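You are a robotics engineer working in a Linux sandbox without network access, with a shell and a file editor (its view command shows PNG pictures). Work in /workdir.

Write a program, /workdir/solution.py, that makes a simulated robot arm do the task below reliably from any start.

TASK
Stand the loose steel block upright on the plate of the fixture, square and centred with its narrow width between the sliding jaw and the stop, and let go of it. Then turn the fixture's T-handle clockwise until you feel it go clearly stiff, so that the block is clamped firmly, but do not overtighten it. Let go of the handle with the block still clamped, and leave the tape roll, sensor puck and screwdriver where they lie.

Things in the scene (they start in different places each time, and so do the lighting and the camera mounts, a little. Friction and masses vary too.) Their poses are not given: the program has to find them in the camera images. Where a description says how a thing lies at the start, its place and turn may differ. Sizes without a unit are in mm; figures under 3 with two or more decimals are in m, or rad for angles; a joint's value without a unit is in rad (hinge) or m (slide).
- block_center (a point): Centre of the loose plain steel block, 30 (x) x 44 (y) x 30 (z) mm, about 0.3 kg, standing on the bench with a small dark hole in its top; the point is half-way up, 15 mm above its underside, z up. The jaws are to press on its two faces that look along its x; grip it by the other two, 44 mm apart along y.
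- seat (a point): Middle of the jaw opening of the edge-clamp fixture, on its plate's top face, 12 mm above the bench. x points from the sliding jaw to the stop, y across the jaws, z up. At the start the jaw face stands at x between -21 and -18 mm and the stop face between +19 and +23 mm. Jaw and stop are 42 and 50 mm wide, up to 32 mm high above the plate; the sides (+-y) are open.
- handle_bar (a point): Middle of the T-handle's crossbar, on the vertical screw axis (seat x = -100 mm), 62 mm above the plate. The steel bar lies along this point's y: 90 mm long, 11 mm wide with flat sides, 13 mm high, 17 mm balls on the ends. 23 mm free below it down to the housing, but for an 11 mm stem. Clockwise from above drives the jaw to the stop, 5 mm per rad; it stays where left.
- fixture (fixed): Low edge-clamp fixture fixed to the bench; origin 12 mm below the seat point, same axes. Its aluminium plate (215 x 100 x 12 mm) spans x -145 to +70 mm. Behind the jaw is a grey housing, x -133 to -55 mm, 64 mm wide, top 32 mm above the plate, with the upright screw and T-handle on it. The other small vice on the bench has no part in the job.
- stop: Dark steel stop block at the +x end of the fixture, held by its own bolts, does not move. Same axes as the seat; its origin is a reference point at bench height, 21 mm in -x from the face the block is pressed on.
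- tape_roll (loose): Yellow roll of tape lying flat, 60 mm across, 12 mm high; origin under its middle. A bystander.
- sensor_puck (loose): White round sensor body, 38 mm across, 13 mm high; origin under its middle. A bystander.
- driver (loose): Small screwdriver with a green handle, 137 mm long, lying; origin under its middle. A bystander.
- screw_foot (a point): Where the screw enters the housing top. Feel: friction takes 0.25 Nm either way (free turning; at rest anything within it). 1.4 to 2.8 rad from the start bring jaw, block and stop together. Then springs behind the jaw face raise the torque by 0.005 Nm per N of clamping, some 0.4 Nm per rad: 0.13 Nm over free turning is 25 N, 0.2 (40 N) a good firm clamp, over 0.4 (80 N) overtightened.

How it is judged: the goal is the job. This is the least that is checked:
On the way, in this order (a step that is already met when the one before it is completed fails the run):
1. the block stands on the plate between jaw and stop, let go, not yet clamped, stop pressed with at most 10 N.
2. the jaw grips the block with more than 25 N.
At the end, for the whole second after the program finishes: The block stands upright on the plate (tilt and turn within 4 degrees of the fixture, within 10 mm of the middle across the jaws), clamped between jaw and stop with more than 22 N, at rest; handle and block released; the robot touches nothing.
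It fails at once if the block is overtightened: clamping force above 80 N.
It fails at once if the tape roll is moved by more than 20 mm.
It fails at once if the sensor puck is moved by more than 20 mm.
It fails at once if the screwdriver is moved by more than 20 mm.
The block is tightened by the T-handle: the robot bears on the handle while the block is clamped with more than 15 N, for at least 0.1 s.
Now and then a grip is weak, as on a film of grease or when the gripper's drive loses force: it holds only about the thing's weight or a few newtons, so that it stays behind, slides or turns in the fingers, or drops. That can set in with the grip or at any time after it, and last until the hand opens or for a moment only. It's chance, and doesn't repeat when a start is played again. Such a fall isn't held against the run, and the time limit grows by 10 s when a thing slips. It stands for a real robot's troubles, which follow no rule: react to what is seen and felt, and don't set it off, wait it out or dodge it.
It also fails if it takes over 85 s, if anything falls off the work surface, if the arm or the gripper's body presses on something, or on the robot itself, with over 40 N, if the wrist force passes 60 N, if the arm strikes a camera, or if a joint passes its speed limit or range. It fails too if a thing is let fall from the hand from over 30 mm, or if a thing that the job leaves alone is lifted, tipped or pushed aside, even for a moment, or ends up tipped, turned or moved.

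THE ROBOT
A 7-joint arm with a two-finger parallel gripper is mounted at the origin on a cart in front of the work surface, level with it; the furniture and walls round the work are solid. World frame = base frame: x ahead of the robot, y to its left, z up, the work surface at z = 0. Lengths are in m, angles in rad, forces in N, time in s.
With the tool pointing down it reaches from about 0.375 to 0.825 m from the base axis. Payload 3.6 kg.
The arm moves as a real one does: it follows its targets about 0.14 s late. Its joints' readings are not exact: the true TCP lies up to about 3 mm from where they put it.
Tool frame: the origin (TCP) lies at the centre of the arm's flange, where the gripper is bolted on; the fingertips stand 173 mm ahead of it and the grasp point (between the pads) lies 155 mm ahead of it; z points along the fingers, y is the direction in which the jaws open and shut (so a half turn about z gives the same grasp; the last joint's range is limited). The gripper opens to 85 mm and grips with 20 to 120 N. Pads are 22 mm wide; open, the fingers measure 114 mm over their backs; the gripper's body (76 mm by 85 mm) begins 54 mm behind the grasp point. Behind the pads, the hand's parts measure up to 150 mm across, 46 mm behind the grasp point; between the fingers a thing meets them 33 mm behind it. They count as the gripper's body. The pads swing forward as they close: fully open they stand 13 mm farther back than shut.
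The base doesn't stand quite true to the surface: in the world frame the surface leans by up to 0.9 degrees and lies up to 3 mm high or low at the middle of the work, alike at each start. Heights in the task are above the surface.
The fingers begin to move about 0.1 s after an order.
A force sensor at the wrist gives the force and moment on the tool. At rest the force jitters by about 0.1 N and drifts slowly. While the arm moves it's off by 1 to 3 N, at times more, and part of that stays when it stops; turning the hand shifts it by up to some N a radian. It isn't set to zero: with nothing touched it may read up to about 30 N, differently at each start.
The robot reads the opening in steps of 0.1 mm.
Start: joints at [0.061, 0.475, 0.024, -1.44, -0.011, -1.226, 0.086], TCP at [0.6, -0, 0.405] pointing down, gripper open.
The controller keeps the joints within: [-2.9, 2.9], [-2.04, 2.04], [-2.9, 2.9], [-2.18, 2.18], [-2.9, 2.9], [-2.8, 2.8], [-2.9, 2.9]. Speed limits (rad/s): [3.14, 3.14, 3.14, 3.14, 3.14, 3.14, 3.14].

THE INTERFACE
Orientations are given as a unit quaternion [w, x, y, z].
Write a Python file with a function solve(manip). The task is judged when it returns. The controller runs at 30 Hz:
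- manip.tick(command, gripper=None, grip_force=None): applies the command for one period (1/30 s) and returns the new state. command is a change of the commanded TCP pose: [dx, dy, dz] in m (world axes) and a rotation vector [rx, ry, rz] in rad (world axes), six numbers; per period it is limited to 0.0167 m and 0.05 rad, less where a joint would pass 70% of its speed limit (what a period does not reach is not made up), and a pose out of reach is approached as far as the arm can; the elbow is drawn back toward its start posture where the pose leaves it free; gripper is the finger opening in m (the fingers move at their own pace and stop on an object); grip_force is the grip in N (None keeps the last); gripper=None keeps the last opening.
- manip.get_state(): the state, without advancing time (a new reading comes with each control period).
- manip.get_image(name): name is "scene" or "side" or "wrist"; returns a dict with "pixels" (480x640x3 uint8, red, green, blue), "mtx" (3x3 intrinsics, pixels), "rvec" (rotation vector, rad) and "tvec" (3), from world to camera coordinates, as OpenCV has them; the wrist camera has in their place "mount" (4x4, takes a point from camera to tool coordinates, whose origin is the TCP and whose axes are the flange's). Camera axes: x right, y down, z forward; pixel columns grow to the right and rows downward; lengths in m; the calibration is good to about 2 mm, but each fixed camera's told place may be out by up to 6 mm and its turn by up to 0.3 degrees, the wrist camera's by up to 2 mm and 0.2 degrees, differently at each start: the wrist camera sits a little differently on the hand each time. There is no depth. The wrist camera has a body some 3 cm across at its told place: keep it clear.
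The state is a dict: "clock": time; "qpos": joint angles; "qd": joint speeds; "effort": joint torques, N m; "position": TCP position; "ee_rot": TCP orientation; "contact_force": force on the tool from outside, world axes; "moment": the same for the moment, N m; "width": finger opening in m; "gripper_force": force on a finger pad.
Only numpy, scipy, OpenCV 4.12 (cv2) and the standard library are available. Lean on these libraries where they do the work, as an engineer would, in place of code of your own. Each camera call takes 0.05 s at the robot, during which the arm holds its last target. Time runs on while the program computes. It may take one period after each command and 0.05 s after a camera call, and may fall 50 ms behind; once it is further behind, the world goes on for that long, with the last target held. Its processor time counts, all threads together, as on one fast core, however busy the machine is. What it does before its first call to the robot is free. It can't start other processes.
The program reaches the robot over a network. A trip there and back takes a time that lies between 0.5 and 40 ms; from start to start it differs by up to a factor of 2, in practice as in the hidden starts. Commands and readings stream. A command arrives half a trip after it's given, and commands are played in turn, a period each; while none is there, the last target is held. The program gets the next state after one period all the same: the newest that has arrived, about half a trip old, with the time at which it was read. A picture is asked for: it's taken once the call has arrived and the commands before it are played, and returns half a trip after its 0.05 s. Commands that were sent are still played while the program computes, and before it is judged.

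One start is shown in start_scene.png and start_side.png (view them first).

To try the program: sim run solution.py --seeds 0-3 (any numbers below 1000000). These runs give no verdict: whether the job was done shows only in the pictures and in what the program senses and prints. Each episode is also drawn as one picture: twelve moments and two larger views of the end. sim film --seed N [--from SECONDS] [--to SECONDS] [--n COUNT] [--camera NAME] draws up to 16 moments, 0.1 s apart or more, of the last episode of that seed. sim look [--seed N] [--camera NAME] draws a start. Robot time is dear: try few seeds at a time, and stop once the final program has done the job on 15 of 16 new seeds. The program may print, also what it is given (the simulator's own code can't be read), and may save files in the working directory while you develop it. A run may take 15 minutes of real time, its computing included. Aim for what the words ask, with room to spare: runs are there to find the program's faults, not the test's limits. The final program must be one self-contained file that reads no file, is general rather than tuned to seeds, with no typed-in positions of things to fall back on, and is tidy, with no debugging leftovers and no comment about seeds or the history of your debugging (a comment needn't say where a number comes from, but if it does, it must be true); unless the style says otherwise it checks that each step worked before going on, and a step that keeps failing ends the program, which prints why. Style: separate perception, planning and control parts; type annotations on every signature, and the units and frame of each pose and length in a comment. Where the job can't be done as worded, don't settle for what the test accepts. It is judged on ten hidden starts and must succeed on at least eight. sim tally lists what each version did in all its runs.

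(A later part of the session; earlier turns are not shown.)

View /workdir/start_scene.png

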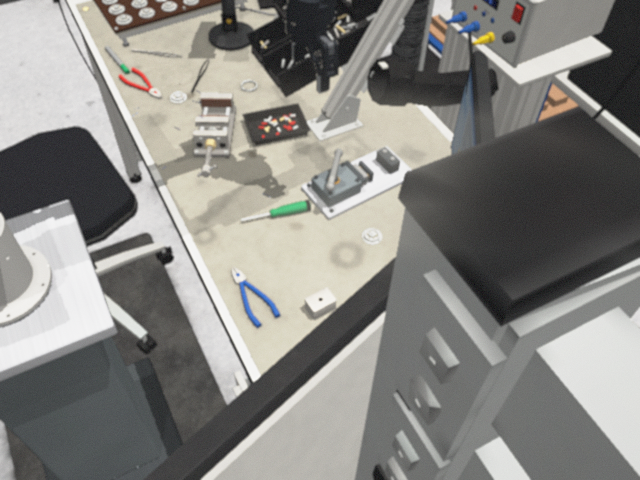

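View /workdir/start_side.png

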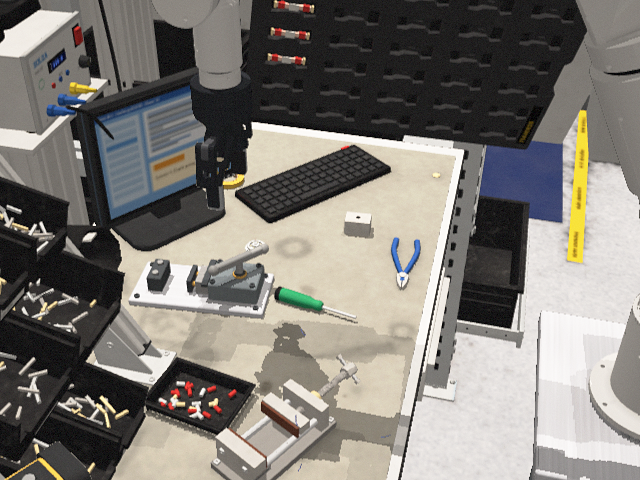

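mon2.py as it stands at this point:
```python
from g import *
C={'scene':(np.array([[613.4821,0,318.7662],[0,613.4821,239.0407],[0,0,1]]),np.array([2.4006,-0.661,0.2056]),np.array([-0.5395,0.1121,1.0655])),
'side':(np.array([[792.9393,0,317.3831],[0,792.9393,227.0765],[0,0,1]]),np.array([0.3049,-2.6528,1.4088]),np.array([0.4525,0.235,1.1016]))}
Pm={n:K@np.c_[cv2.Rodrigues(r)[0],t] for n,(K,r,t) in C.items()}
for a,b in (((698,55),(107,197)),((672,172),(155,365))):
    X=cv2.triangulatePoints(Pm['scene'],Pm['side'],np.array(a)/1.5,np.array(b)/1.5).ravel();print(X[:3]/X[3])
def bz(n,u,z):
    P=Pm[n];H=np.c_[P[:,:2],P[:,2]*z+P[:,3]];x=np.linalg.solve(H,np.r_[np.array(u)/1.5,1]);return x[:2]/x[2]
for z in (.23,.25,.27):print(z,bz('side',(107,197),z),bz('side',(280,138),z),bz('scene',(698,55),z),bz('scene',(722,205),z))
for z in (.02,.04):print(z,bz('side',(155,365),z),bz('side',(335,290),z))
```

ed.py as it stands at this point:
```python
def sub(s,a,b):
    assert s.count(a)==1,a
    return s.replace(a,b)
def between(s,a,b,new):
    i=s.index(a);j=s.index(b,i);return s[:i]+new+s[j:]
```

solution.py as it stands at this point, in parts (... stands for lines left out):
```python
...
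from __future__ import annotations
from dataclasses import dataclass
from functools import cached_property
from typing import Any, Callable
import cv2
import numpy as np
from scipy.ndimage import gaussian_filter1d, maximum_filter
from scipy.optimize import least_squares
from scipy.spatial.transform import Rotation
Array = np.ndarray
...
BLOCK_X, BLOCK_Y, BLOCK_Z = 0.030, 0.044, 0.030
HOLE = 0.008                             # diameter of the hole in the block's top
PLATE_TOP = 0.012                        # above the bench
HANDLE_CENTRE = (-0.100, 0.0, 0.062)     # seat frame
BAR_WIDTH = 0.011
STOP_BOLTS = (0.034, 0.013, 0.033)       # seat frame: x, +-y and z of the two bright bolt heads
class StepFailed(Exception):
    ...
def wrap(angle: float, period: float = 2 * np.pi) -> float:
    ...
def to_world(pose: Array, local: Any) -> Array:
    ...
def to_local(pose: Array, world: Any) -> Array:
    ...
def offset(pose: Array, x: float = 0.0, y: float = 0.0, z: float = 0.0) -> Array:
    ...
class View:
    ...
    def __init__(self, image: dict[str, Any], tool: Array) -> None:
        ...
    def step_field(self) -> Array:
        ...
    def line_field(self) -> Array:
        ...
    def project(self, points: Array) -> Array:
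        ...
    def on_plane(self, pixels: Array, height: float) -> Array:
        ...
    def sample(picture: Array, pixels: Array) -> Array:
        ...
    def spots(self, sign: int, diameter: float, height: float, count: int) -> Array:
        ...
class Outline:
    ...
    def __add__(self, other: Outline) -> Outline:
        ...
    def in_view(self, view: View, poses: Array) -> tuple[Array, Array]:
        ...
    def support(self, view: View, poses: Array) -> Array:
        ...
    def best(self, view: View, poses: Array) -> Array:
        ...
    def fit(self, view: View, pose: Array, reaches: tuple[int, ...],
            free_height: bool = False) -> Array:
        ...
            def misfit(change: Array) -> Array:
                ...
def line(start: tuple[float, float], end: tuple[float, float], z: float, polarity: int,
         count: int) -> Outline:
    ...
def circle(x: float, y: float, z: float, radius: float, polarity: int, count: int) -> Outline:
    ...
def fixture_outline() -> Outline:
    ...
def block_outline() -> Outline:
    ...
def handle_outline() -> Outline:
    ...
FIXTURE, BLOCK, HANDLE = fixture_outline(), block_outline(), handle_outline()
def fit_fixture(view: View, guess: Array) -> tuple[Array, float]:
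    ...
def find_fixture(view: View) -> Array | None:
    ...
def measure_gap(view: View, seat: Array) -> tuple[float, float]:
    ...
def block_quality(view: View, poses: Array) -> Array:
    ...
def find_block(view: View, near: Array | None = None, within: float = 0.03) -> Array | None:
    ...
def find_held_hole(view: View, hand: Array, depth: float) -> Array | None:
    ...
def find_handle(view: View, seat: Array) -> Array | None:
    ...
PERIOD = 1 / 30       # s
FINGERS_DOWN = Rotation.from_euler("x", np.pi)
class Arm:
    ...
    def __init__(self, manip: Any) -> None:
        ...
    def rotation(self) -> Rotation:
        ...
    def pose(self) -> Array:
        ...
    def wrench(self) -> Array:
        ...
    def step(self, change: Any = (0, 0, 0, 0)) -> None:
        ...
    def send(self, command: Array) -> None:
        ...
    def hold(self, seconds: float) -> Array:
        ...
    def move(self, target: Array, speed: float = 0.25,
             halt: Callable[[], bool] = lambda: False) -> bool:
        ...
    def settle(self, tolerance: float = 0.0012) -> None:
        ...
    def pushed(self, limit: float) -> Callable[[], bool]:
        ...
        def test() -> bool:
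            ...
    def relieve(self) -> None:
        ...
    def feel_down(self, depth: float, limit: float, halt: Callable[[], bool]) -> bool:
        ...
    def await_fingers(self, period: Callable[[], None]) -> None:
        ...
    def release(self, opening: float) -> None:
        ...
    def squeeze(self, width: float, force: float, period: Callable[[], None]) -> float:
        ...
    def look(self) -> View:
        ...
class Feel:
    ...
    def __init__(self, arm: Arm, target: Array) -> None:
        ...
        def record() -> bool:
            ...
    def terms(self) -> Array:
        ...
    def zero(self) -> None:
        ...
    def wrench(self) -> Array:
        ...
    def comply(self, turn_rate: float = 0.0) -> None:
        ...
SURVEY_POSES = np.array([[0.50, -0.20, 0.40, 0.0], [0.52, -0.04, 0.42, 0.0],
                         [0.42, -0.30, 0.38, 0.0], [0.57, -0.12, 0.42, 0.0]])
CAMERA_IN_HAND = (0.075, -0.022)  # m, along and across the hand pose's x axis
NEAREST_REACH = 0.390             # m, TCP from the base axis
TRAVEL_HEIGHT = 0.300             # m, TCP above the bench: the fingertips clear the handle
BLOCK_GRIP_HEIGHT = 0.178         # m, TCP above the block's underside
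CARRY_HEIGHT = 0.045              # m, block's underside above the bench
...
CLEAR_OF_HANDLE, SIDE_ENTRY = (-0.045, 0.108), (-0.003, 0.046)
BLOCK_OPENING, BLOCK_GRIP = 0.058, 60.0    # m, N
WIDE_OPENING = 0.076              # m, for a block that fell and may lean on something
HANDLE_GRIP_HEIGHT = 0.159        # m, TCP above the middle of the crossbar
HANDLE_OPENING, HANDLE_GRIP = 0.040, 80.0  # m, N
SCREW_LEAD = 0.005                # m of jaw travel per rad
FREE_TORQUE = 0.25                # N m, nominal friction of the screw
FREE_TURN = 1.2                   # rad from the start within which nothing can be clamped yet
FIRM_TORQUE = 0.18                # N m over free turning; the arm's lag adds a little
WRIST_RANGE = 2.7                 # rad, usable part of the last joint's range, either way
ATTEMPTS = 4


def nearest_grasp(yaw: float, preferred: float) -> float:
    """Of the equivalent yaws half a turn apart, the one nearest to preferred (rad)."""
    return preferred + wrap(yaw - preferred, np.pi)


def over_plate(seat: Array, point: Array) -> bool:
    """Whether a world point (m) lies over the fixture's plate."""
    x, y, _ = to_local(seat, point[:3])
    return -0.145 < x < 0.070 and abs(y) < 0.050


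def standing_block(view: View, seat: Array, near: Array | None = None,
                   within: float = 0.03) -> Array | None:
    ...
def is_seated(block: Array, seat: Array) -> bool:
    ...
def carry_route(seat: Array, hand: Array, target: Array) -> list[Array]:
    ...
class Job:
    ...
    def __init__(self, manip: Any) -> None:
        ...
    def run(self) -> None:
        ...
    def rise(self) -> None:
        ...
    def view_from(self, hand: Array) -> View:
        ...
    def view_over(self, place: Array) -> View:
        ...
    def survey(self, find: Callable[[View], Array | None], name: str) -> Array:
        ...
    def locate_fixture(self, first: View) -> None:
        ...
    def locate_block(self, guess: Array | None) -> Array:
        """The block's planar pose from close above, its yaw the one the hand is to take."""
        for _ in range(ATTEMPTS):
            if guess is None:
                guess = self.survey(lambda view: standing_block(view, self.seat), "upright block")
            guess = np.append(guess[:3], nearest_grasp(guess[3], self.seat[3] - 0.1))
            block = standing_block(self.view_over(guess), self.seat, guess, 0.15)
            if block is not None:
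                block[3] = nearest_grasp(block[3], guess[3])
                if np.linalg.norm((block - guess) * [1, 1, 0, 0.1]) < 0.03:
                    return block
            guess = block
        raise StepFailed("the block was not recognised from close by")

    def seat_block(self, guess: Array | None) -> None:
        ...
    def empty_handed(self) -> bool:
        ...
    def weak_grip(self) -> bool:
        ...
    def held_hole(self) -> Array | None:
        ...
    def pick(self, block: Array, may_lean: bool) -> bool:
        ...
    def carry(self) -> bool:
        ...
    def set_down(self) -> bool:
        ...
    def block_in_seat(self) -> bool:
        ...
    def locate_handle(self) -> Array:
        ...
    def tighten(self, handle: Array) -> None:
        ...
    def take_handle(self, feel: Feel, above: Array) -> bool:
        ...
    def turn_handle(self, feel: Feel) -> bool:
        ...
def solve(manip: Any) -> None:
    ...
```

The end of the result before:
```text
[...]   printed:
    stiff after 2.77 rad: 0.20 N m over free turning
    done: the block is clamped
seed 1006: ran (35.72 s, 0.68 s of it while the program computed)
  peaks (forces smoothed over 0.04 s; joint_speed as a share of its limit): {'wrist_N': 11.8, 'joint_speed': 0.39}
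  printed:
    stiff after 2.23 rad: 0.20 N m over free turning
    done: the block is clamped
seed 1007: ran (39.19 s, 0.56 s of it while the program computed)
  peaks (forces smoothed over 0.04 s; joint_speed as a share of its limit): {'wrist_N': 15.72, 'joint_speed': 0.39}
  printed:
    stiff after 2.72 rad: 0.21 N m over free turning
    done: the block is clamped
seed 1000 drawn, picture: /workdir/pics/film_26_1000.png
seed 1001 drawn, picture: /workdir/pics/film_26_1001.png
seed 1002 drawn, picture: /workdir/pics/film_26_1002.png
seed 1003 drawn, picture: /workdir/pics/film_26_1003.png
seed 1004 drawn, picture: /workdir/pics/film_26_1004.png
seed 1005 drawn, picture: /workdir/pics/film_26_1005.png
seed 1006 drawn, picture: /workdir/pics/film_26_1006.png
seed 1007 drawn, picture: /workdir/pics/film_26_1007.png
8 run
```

```bash
cd /workdir; sim run solution.py --seeds 1008-1015 | grep -v drawn; python3 -c "
import cv2,glob,numpy as np
for n,r in (('m',range(1000,1008)),('m2',range(1008,1016))):
    A=[]
    for s in r:
        a=cv2.imread(sorted(glob.glob(f'pics/film_*_{s}.png'))[-1]);b=np.hstack([cv2.resize(a[:225,:300],(600,450))[:,100:500],cv2.resize(a[450:675,900:],(600,450))[:,100:500],a[675:,130:470]]);cv2.putText(b,str(s),(5,440),0,.8,(0,0,255),2);A.append(cv2.resize(b,None,fx=.87,fy=.87))
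    cv2.imwrite(n+'.png',np.vstack([np.hstack(A[i:i+2]) for i in range(0,8,2)]))"; sim tally solution.py
```

View /workdir/m.png

View /workdir/m2.png

```text
seed 1008: ran (41.35 s, 0.72 s of it while the program computed)
  peaks (forces smoothed over 0.04 s; joint_speed as a share of its limit): {'wrist_N': 19.14, 'joint_speed': 0.39}
  printed:
    stiff after 3.10 rad: 0.20 N m over free turning
    done: the block is clamped
seed 1009: ran (36.78 s, 0.53 s of it while the program computed)
  peaks (forces smoothed over 0.04 s; joint_speed as a share of its limit): {'wrist_N': 22.06, 'joint_speed': 0.39}
  printed:
    stiff after 2.21 rad: 0.20 N m over free turning
    done: the block is clamped
seed 1010: ran (40.33 s, 0.68 s of it while the program computed)
  peaks (forces smoothed over 0.04 s; joint_speed as a share of its limit): {'wrist_N': 15.38, 'joint_speed': 0.39}
  printed:
    stiff after 2.57 rad: 0.21 N m over free turning
    done: the block is clamped
seed 1011: stopped at 5.97 s: the arm or the gripper's body pressed on something with over 40 N (arm wrist2 on foam_board_c0) (5.97 s, 0.49 s of it while the program computed)
  peaks (forces smoothed over 0.04 s; joint_speed as a share of its limit): {'wrist_N': 3.44, 'joint_speed': 0.49}
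seed 1012: ran (37.14 s, 0.78 s of it while the program computed)
  peaks (forces smoothed over 0.04 s; joint_speed as a share of its limit): {'wrist_N': 17.03, 'joint_speed': 0.4}
  printed:
    stiff after 2.65 rad: 0.20 N m over free turning
    done: the block is clamped
seed 1013: ran (37.14 s, 0.53 s of it while the program computed)
  peaks (forces smoothed over 0.04 s; joint_speed as a share of its limit): {'wrist_N': 12.89, 'joint_speed': 0.4}
  printed:
    stiff after 2.45 rad: 0.20 N m over free turning
    done: the block is clamped
seed 1014: ran (38.41 s, 0.45 s of it while the program computed)
  peaks (forces smoothed over 0.04 s; joint_speed as a share of its limit): {'wrist_N': 14.3, 'joint_speed': 0.4}
  printed:
    stiff after 2.35 rad: 0.20 N m over free turning
    done: the block is clamped
seed 1015: ran (34.03 s, 0.35 s of it while the program computed)
  peaks (forces smoothed over 0.04 s; joint_speed as a share of its limit): {'wrist_N': 14.51, 'joint_speed': 0.39}
  printed:
    stiff after 2.51 rad: 0.21 N m over free turning
    done: the block is clamped
8 run
version 1, probe.py: 1 runs, on seeds 0; peak wrist force 0 N, highest fall 0 mm, largest shift of a thing to be left alone 0 mm
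version 2, probe.py: 1 runs, on seeds 0; peak wrist force 1 N, highest fall 0 mm, largest shift of a thing to be left alone 0 mm
version 3, dev.py: 2 runs, on seeds 0-1; peak wrist force 18 N, highest fall 0 mm, largest shift of a thing to be left alone 0 mm
version 4, dev.py: 4 runs, on seeds 2-5; peak wrist force 15 N, highest fall 0 mm, largest shift of a thing to be left alone 0 mm
version 5, dev.py: 4 runs, on seeds 3,28,32,39; peak wrist force 17 N, highest fall 0 mm, largest shift of a thing to be left alone 0 mm
version 6, injA.py: 1 runs, on seeds 6; peak wrist force 21 N, highest fall 26 mm, largest shift of a thing to be left alone 0 mm
version 7, injB.py: 1 runs, on seeds 3; peak wrist force 25 N, highest fall 20 mm, largest shift of a thing to be left alone 0 mm
version 8, injC.py: 1 runs, on seeds 7; peak wrist force 22 N, highest fall 4 mm, largest shift of a thing to be left alone 0 mm
version 9, dev.py: 3 runs, on seeds 6,13,37; peak wrist force 15 N, highest fall 0 mm, largest shift of a thing to be left alone 0 mm
version 10, solution.py as it stands: 16 runs, on seeds 1000-1015; peak wrist force 22 N, highest fall 0 mm, largest shift of a thing to be left alone 0 mm
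```

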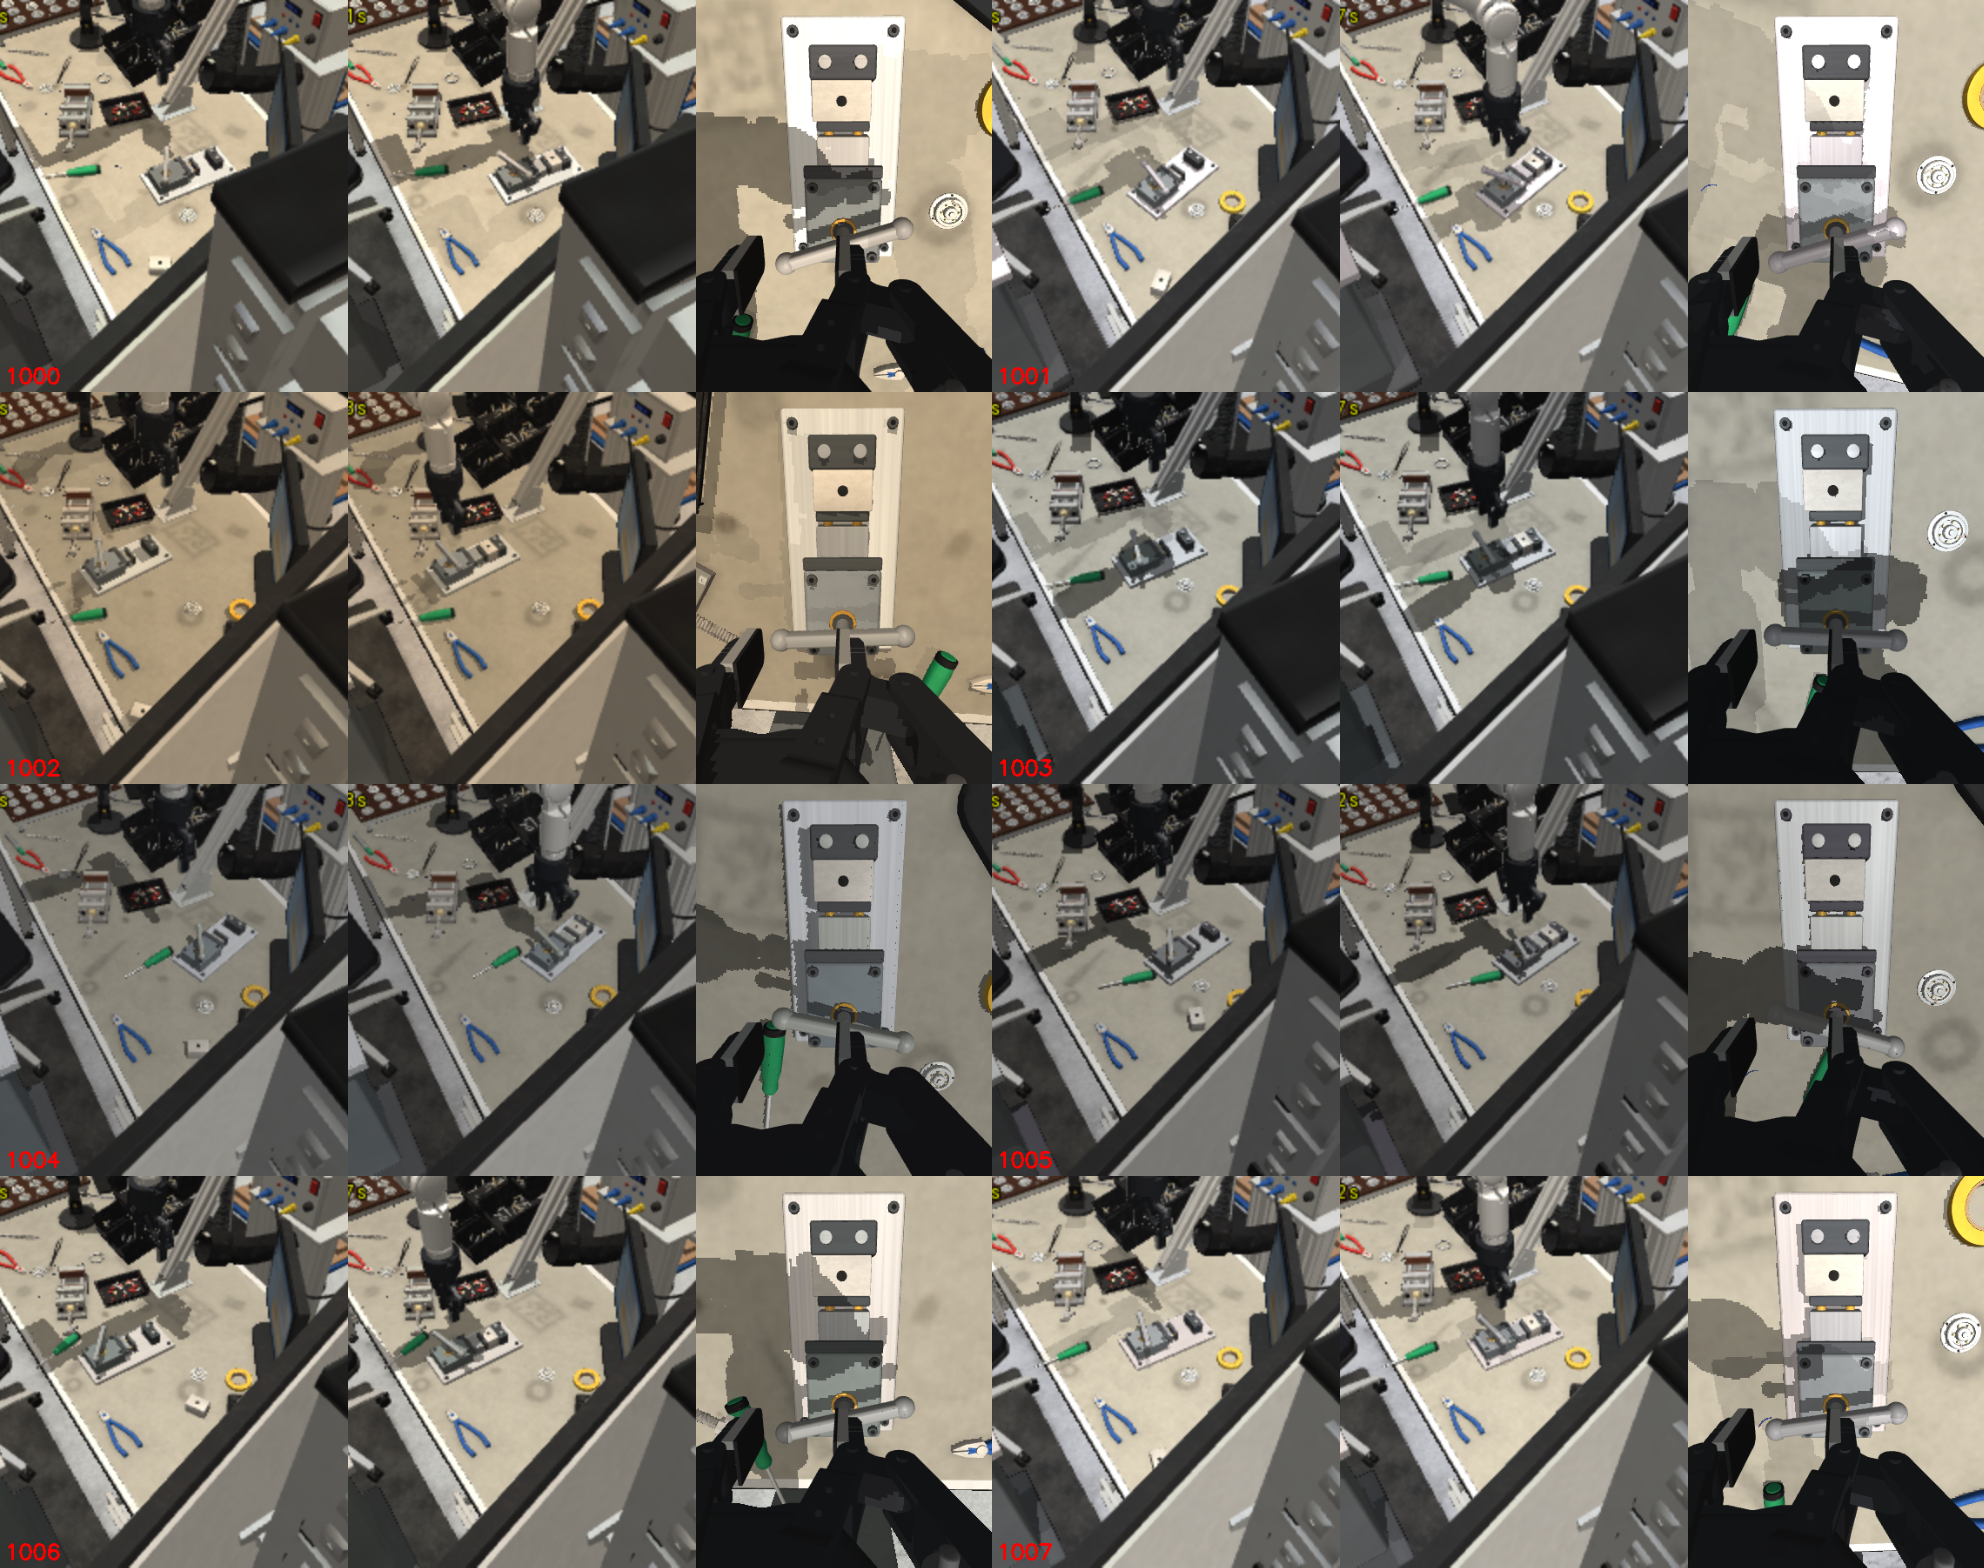

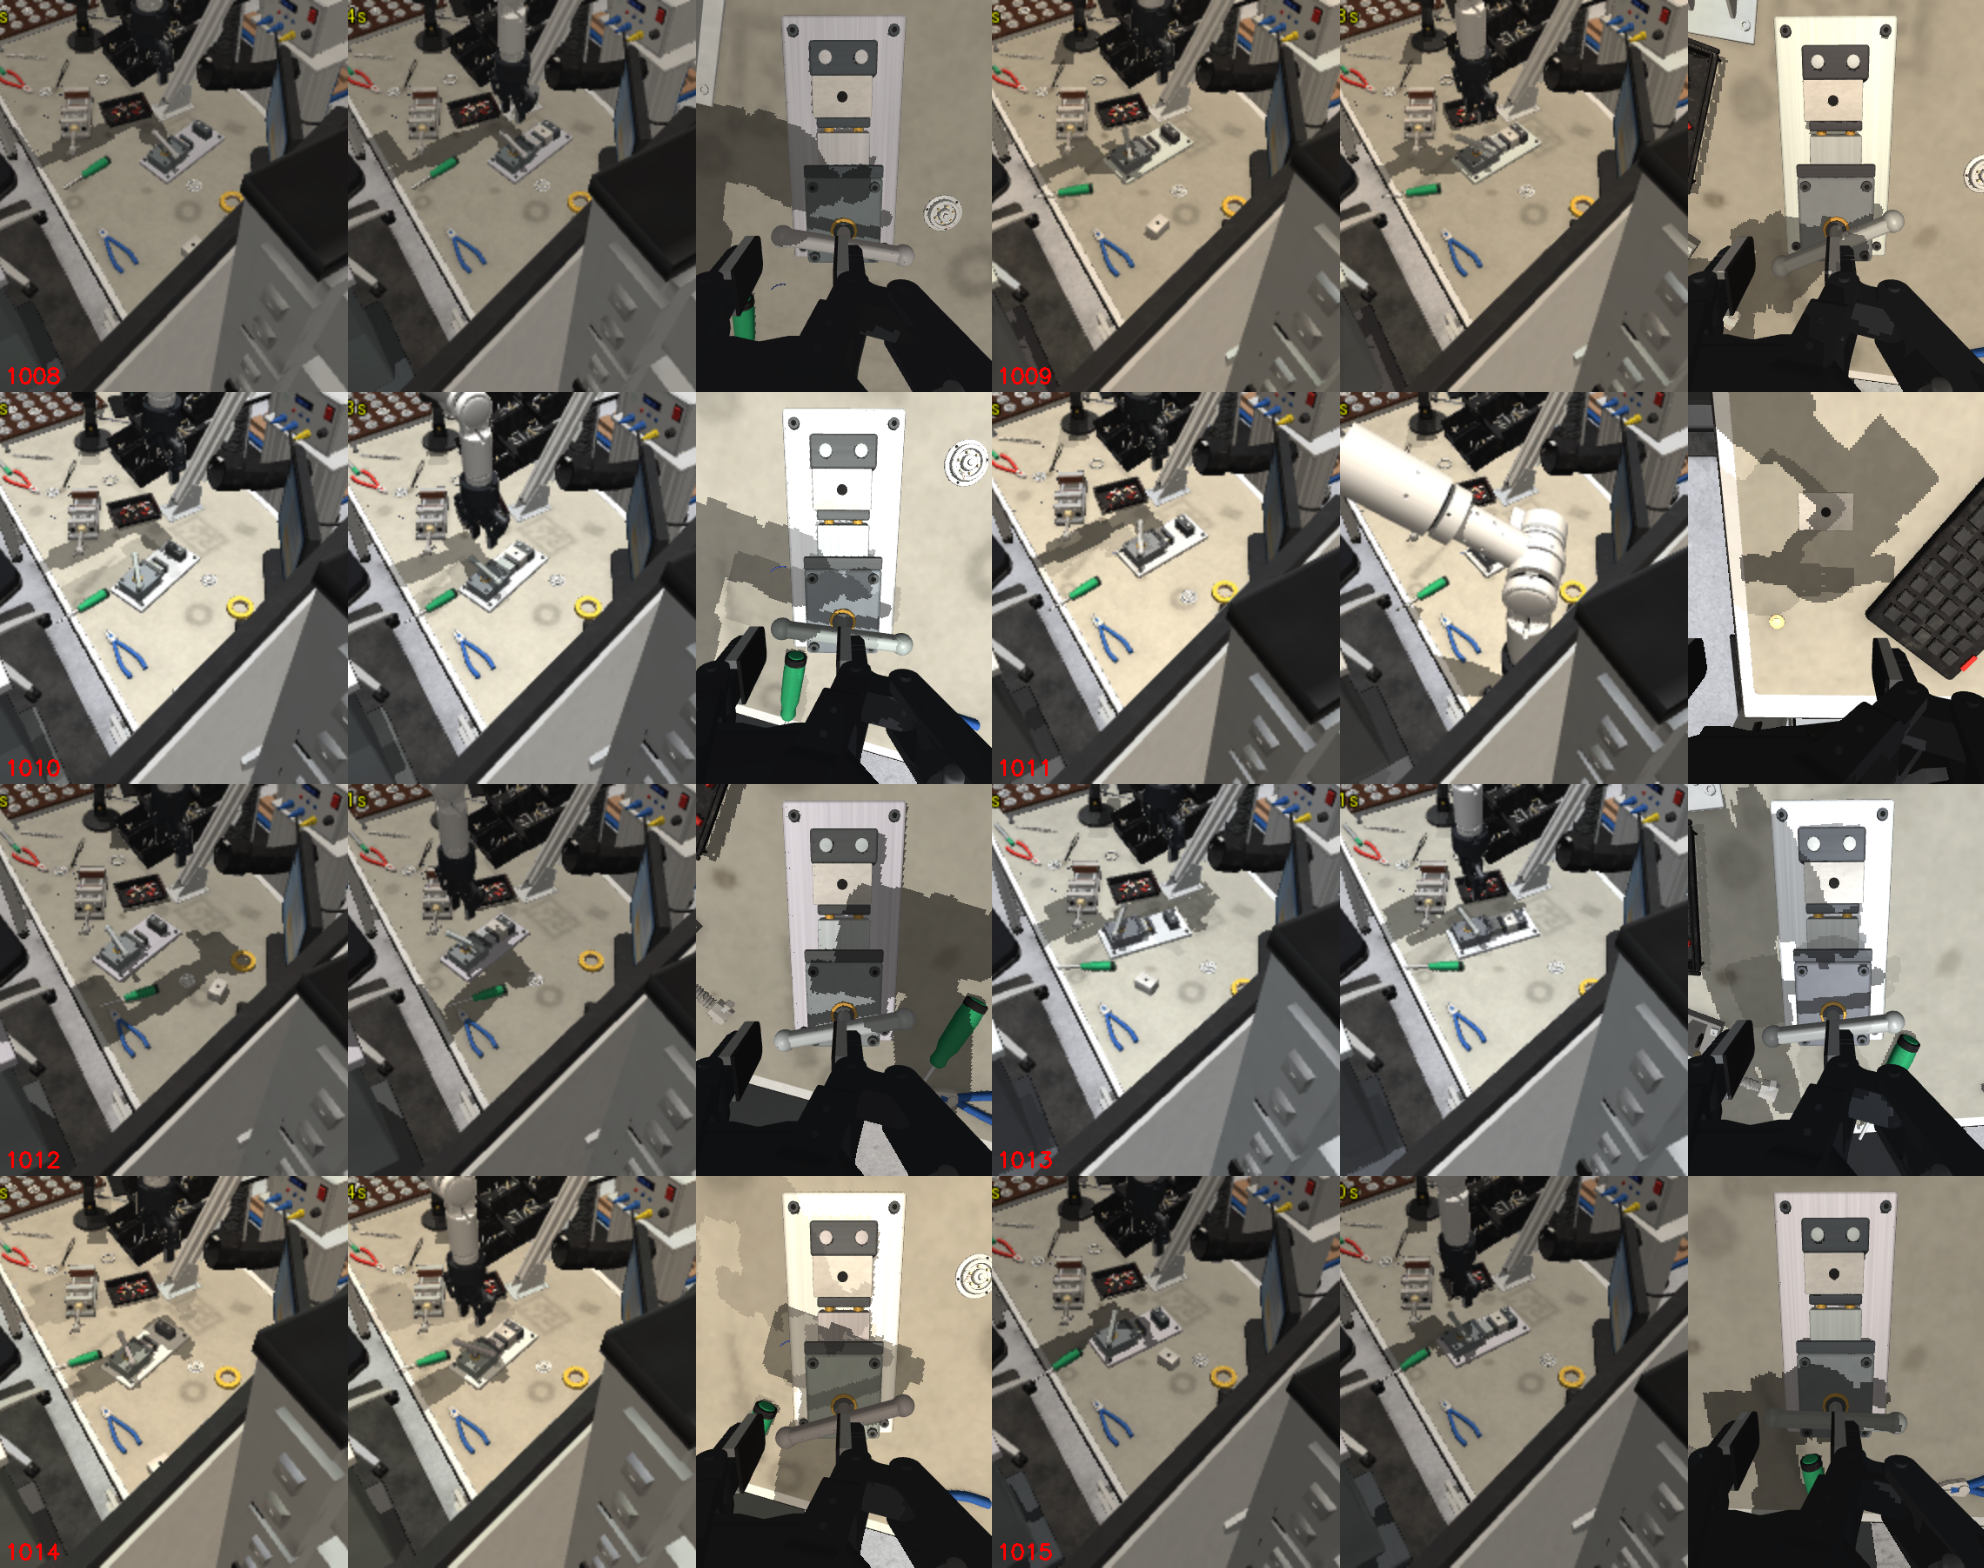

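```bash
cd /workdir; sim film --seed 1011 --from 4 --to 6 --n 6 --camera side; python3 -c "
from mon2 import *
print('board top edge'); 
for z in (.35,.4,.45,.5,.55,.6): print(z,bz('scene',np.array((160,470))*1.5,z),bz('scene',np.array((420,235))*1.5,z))
print('board foot',bz('side',np.array((250,115))*1.5,0),bz('side',np.array((530,145))*1.5,0),'bench corner',bz('side',np.array((462,150))*1.5,0))
print('cam',[ -cv2.Rodrigues(r)[0].T@t for K,r,t in C.values()])
" | tail -9; sim look --seed 1011 --camera side
```

View /workdir/pics/part_0_1011.png

```text
picture: /workdir/pics/part_1_1011.png
board top edge
0.35 [ 0.149  -0.5458] [ 0.5016 -0.4502]
0.4 [ 0.1527 -0.5662] [ 0.4733 -0.4793]
0.45 [ 0.1564 -0.5866] [ 0.445  -0.5084]
0.5 [ 0.1602 -0.607 ] [ 0.4166 -0.5375]
0.55 [ 0.1639 -0.6274] [ 0.3883 -0.5666]
0.6 [ 0.1676 -0.6478] [ 0.3599 -0.5957]
board foot [ 0.8041 -0.7342] [ 0.1658 -0.7191] bench corner [ 0.3068 -0.6658]
cam [array([ 0.19  , -0.7702,  0.8998]), array([0.2464, 0.8639, 0.8164])]
picture: /workdir/pics/look_49.png
```

```text
The path /workdir/pics/part_0_1011.png does not exist. Please provide a valid path.
```

View /workdir/pics/part_1_1011.png

View /workdir/pics/look_49.png

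View /workdir/pics/film_26_1007.png

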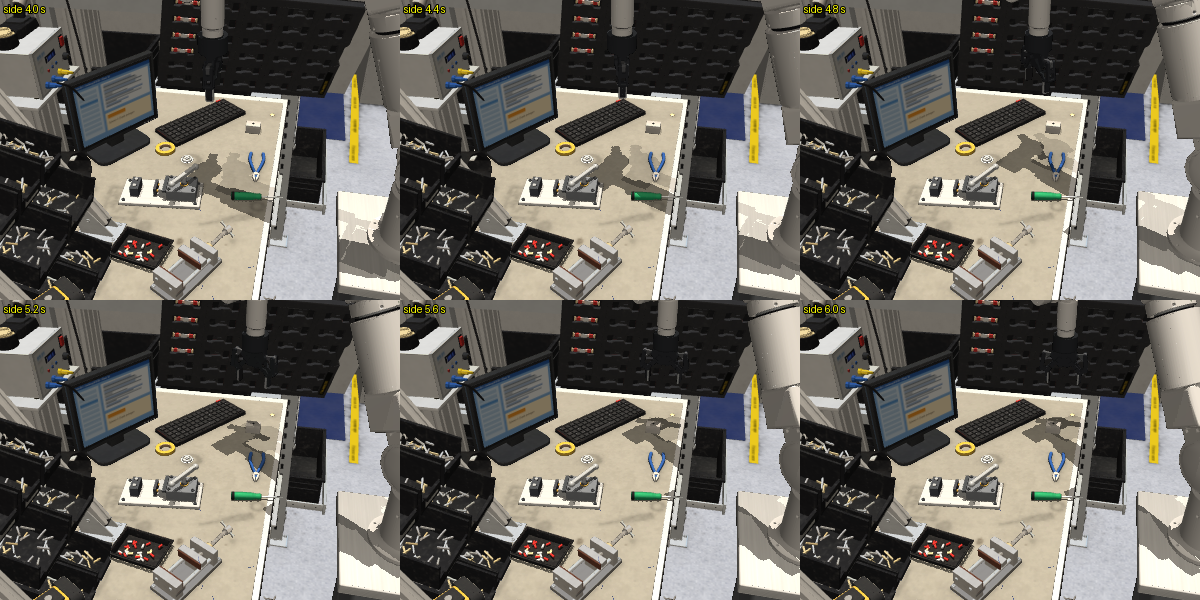

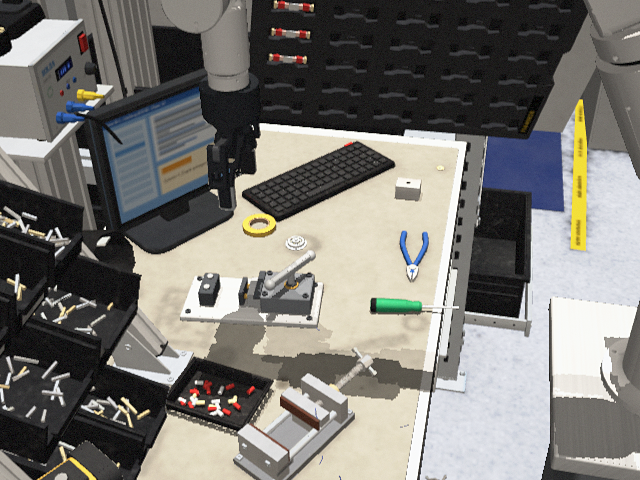

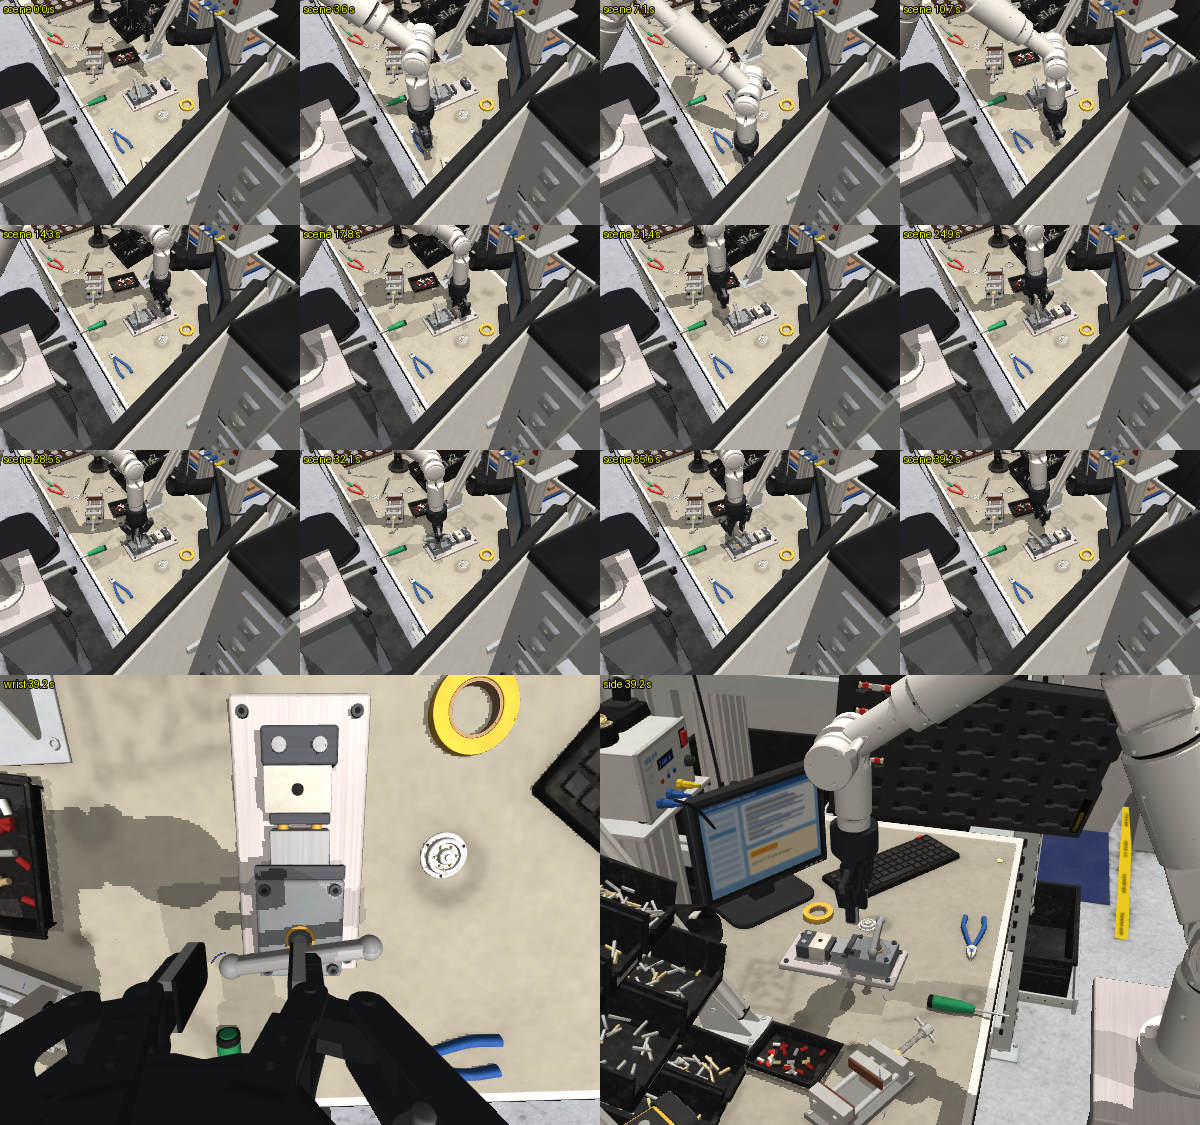

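```bash
cd /workdir; python3 - <<'E'
from ed import *
s=open('solution.py').read()
s=sub(s,"guess = np.append(guess[:3], nearest_grasp(guess[3], self.seat[3] - 0.1))","guess = np.append(guess[:3], block_grasp_yaw(guess))")
s=sub(s,"def over_plate",'''def block_grasp_yaw(block: Array) -> float:
    """The hand yaw (rad) for the block at a planar pose.

    The camera goes on the block's outer side, so that while it looks the arm stays over the
    bench, clear of the board along the bench's right end.
    """
    return nearest_grasp(block[3], np.arctan2(block[1], block[0]) - 0.3)


def over_plate''')
s=sub(s,'''    The camera goes on the block's outer side, so that while it looks the arm stays over the
    bench, clear of the board along the bench's right end.''','''    It puts the camera on the hand's outer side, so that with the camera over the block the arm
    stays clear of the board along the bench's right end.''')
open('solution.py','w').write(s)
E
sim run solution.py --seeds 1011 | grep -v drawn
```

```text
seed 1011: ran (40.27 s, 0.42 s of it while the program computed)
  peaks (forces smoothed over 0.04 s; joint_speed as a share of its limit): {'wrist_N': 13.63, 'joint_speed': 0.39}
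  printed:
    stiff after 2.21 rad: 0.20 N m over free turning
    done: the block is clamped
1 run
```

```bash
cd /workdir; sim run solution.py --seeds 2000-2015 | grep -v -e drawn -e printed: | sed 's/(forces.*limit)//'; python3 -c "
import cv2,glob,numpy as np
A=[]
for s in range(2000,2016):
    a=cv2.imread(sorted(glob.glob(f'pics/film_*_{s}.png'))[-1]);b=a[675:,80:520].copy();cv2.putText(b,str(s),(5,440),0,.8,(0,0,255),2);A.append(b)
cv2.imwrite('m.png',np.vstack([np.hstack(A[i:i+4]) for i in range(0,16,4)]))"; sim tally solution.py | tail -2
```

View /workdir/m.png

```text
seed 2000: ran (40.85 s, 0.37 s of it while the program computed)
  peaks : {'wrist_N': 16.19, 'joint_speed': 0.4}
    stiff after 3.14 rad: 0.20 N m over free turning
    done: the block is clamped
seed 2001: ran (38.68 s, 0.5 s of it while the program computed)
  peaks : {'wrist_N': 16.82, 'joint_speed': 0.4}
    stiff after 2.48 rad: 0.21 N m over free turning
    done: the block is clamped
seed 2002: ran (36.36 s, 0.46 s of it while the program computed)
  peaks : {'wrist_N': 17.06, 'joint_speed': 0.39}
    stiff after 2.55 rad: 0.20 N m over free turning
    done: the block is clamped
seed 2003: ran (39.18 s, 0.42 s of it while the program computed)
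  peaks : {'wrist_N': 16.9, 'joint_speed': 0.4}
    stiff after 2.66 rad: 0.20 N m over free turning
    done: the block is clamped
seed 2004: ran (34.43 s, 0.41 s of it while the program computed)
  peaks : {'wrist_N': 24.19, 'joint_speed': 0.4}
    stiff after 2.17 rad: 0.20 N m over free turning
    done: the block is clamped
seed 2005: ran (37.78 s, 0.4 s of it while the program computed)
  peaks : {'wrist_N': 17.11, 'joint_speed': 0.4}
    stiff after 2.94 rad: 0.20 N m over free turning
    done: the block is clamped
seed 2006: ran (39.39 s, 0.47 s of it while the program computed)
  peaks : {'wrist_N': 13.21, 'joint_speed': 0.39}
    stiff after 3.00 rad: 0.20 N m over free turning
    done: the block is clamped
seed 2007: ran (36.93 s, 0.57 s of it while the program computed)
  peaks : {'wrist_N': 19.1, 'joint_speed': 0.4}
    stiff after 2.23 rad: 0.20 N m over free turning
    done: the block is clamped
seed 2008: ran (39.12 s, 0.48 s of it while the program computed)
  peaks : {'wrist_N': 18.59, 'joint_speed': 0.4}
    stiff after 2.96 rad: 0.20 N m over free turning
    done: the block is clamped
seed 2009: ran (38.28 s, 0.56 s of it while the program computed)
  peaks : {'wrist_N': 12.37, 'joint_speed': 0.39}
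    stiff after 2.32 rad: 0.21 N m over free turning
    done: the block is clamped
seed 2010: ran (38.74 s, 0.33 s of it while the program computed)
  peaks : {'wrist_N': 15.9, 'joint_speed': 0.39}
    stiff after 2.55 rad: 0.21 N m over free turning
    done: the block is clamped
seed 2011: ran (38.04 s, 0.41 s of it while the program computed)
  peaks : {'wrist_N': 18.4, 'joint_speed': 0.4}
    stiff after 2.74 rad: 0.20 N m over free turning
    done: the block is clamped
seed 2012: ran (38.3 s, 0.47 s of it while the program computed)
  peaks : {'wrist_N': 11.84, 'joint_speed': 0.39}
    stiff after 2.00 rad: 0.21 N m over free turning
    done: the block is clamped
seed 2013: ran (38.28 s, 0.46 s of it while the program computed)
  peaks : {'wrist_N': 12.6, 'joint_speed': 0.39}
    stiff after 2.38 rad: 0.19 N m over free turning
    done: the block is clamped
seed 2014: ran (40.48 s, 0.53 s of it while the program computed)
  peaks : {'wrist_N': 13.86, 'joint_speed': 0.39}
    stiff after 2.81 rad: 0.21 N m over free turning
    done: the block is clamped
seed 2015: ran (39.22 s, 0.42 s of it while the program computed)
  peaks : {'wrist_N': 15.25, 'joint_speed': 0.4}
    stiff after 2.47 rad: 0.20 N m over free turning
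    done: the block is clamped
16 run
version 10, solution.py: 16 runs, on seeds 1000-1015; peak wrist force 22 N, highest fall 0 mm, largest shift of a thing to be left alone 0 mm
version 11, solution.py as it stands: 17 runs, on seeds 1011,2000-2015; peak wrist force 24 N, highest fall 0 mm, largest shift of a thing to be left alone 0 mm
```

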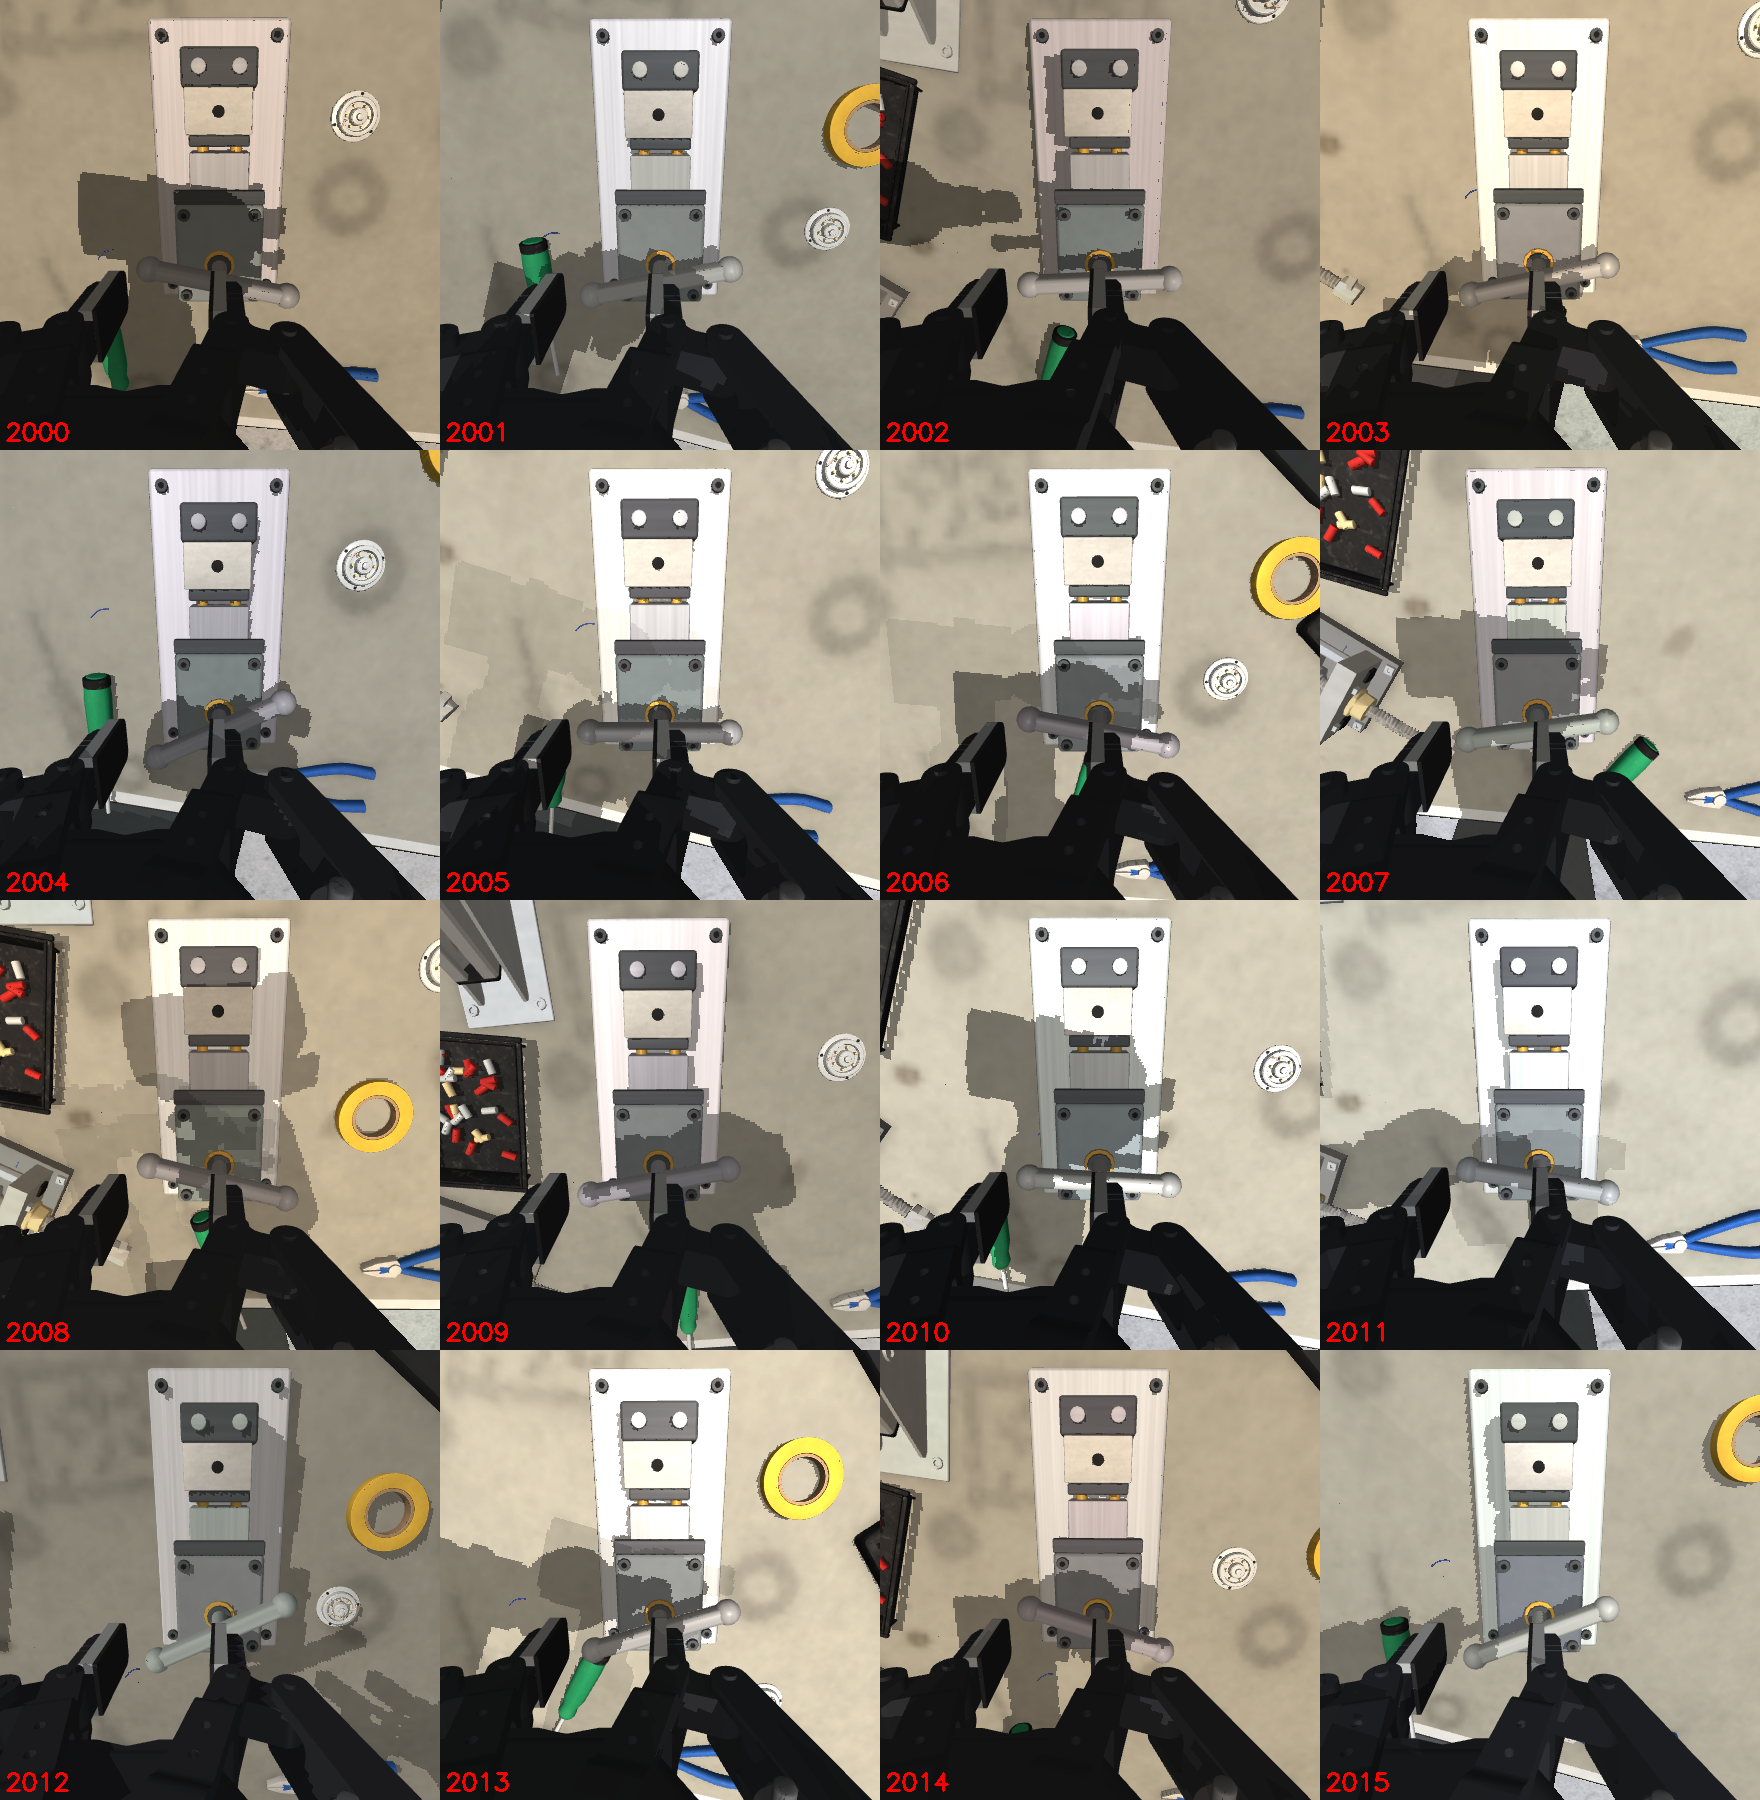

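```bash
cd /workdir; rm -rf d __pycache__ m.png m2.png last.txt dev.py ed.py g.py g2.py g3.py inj*.py mon*.py part1.py part2.py probe.py t[1-6].py tq*.py tr.py v.py wrap.py; ls; grep -n -i -E "seed|open\(|pickle" solution.py; sim tally solution.py | tail -1
```

```text
pics
solution.py
start_scene.png
start_side.png
version 11, solution.py as it stands: 17 runs, on seeds 1011,2000-2015; peak wrist force 24 N, highest fall 0 mm, largest shift of a thing to be left alone 0 mm
```

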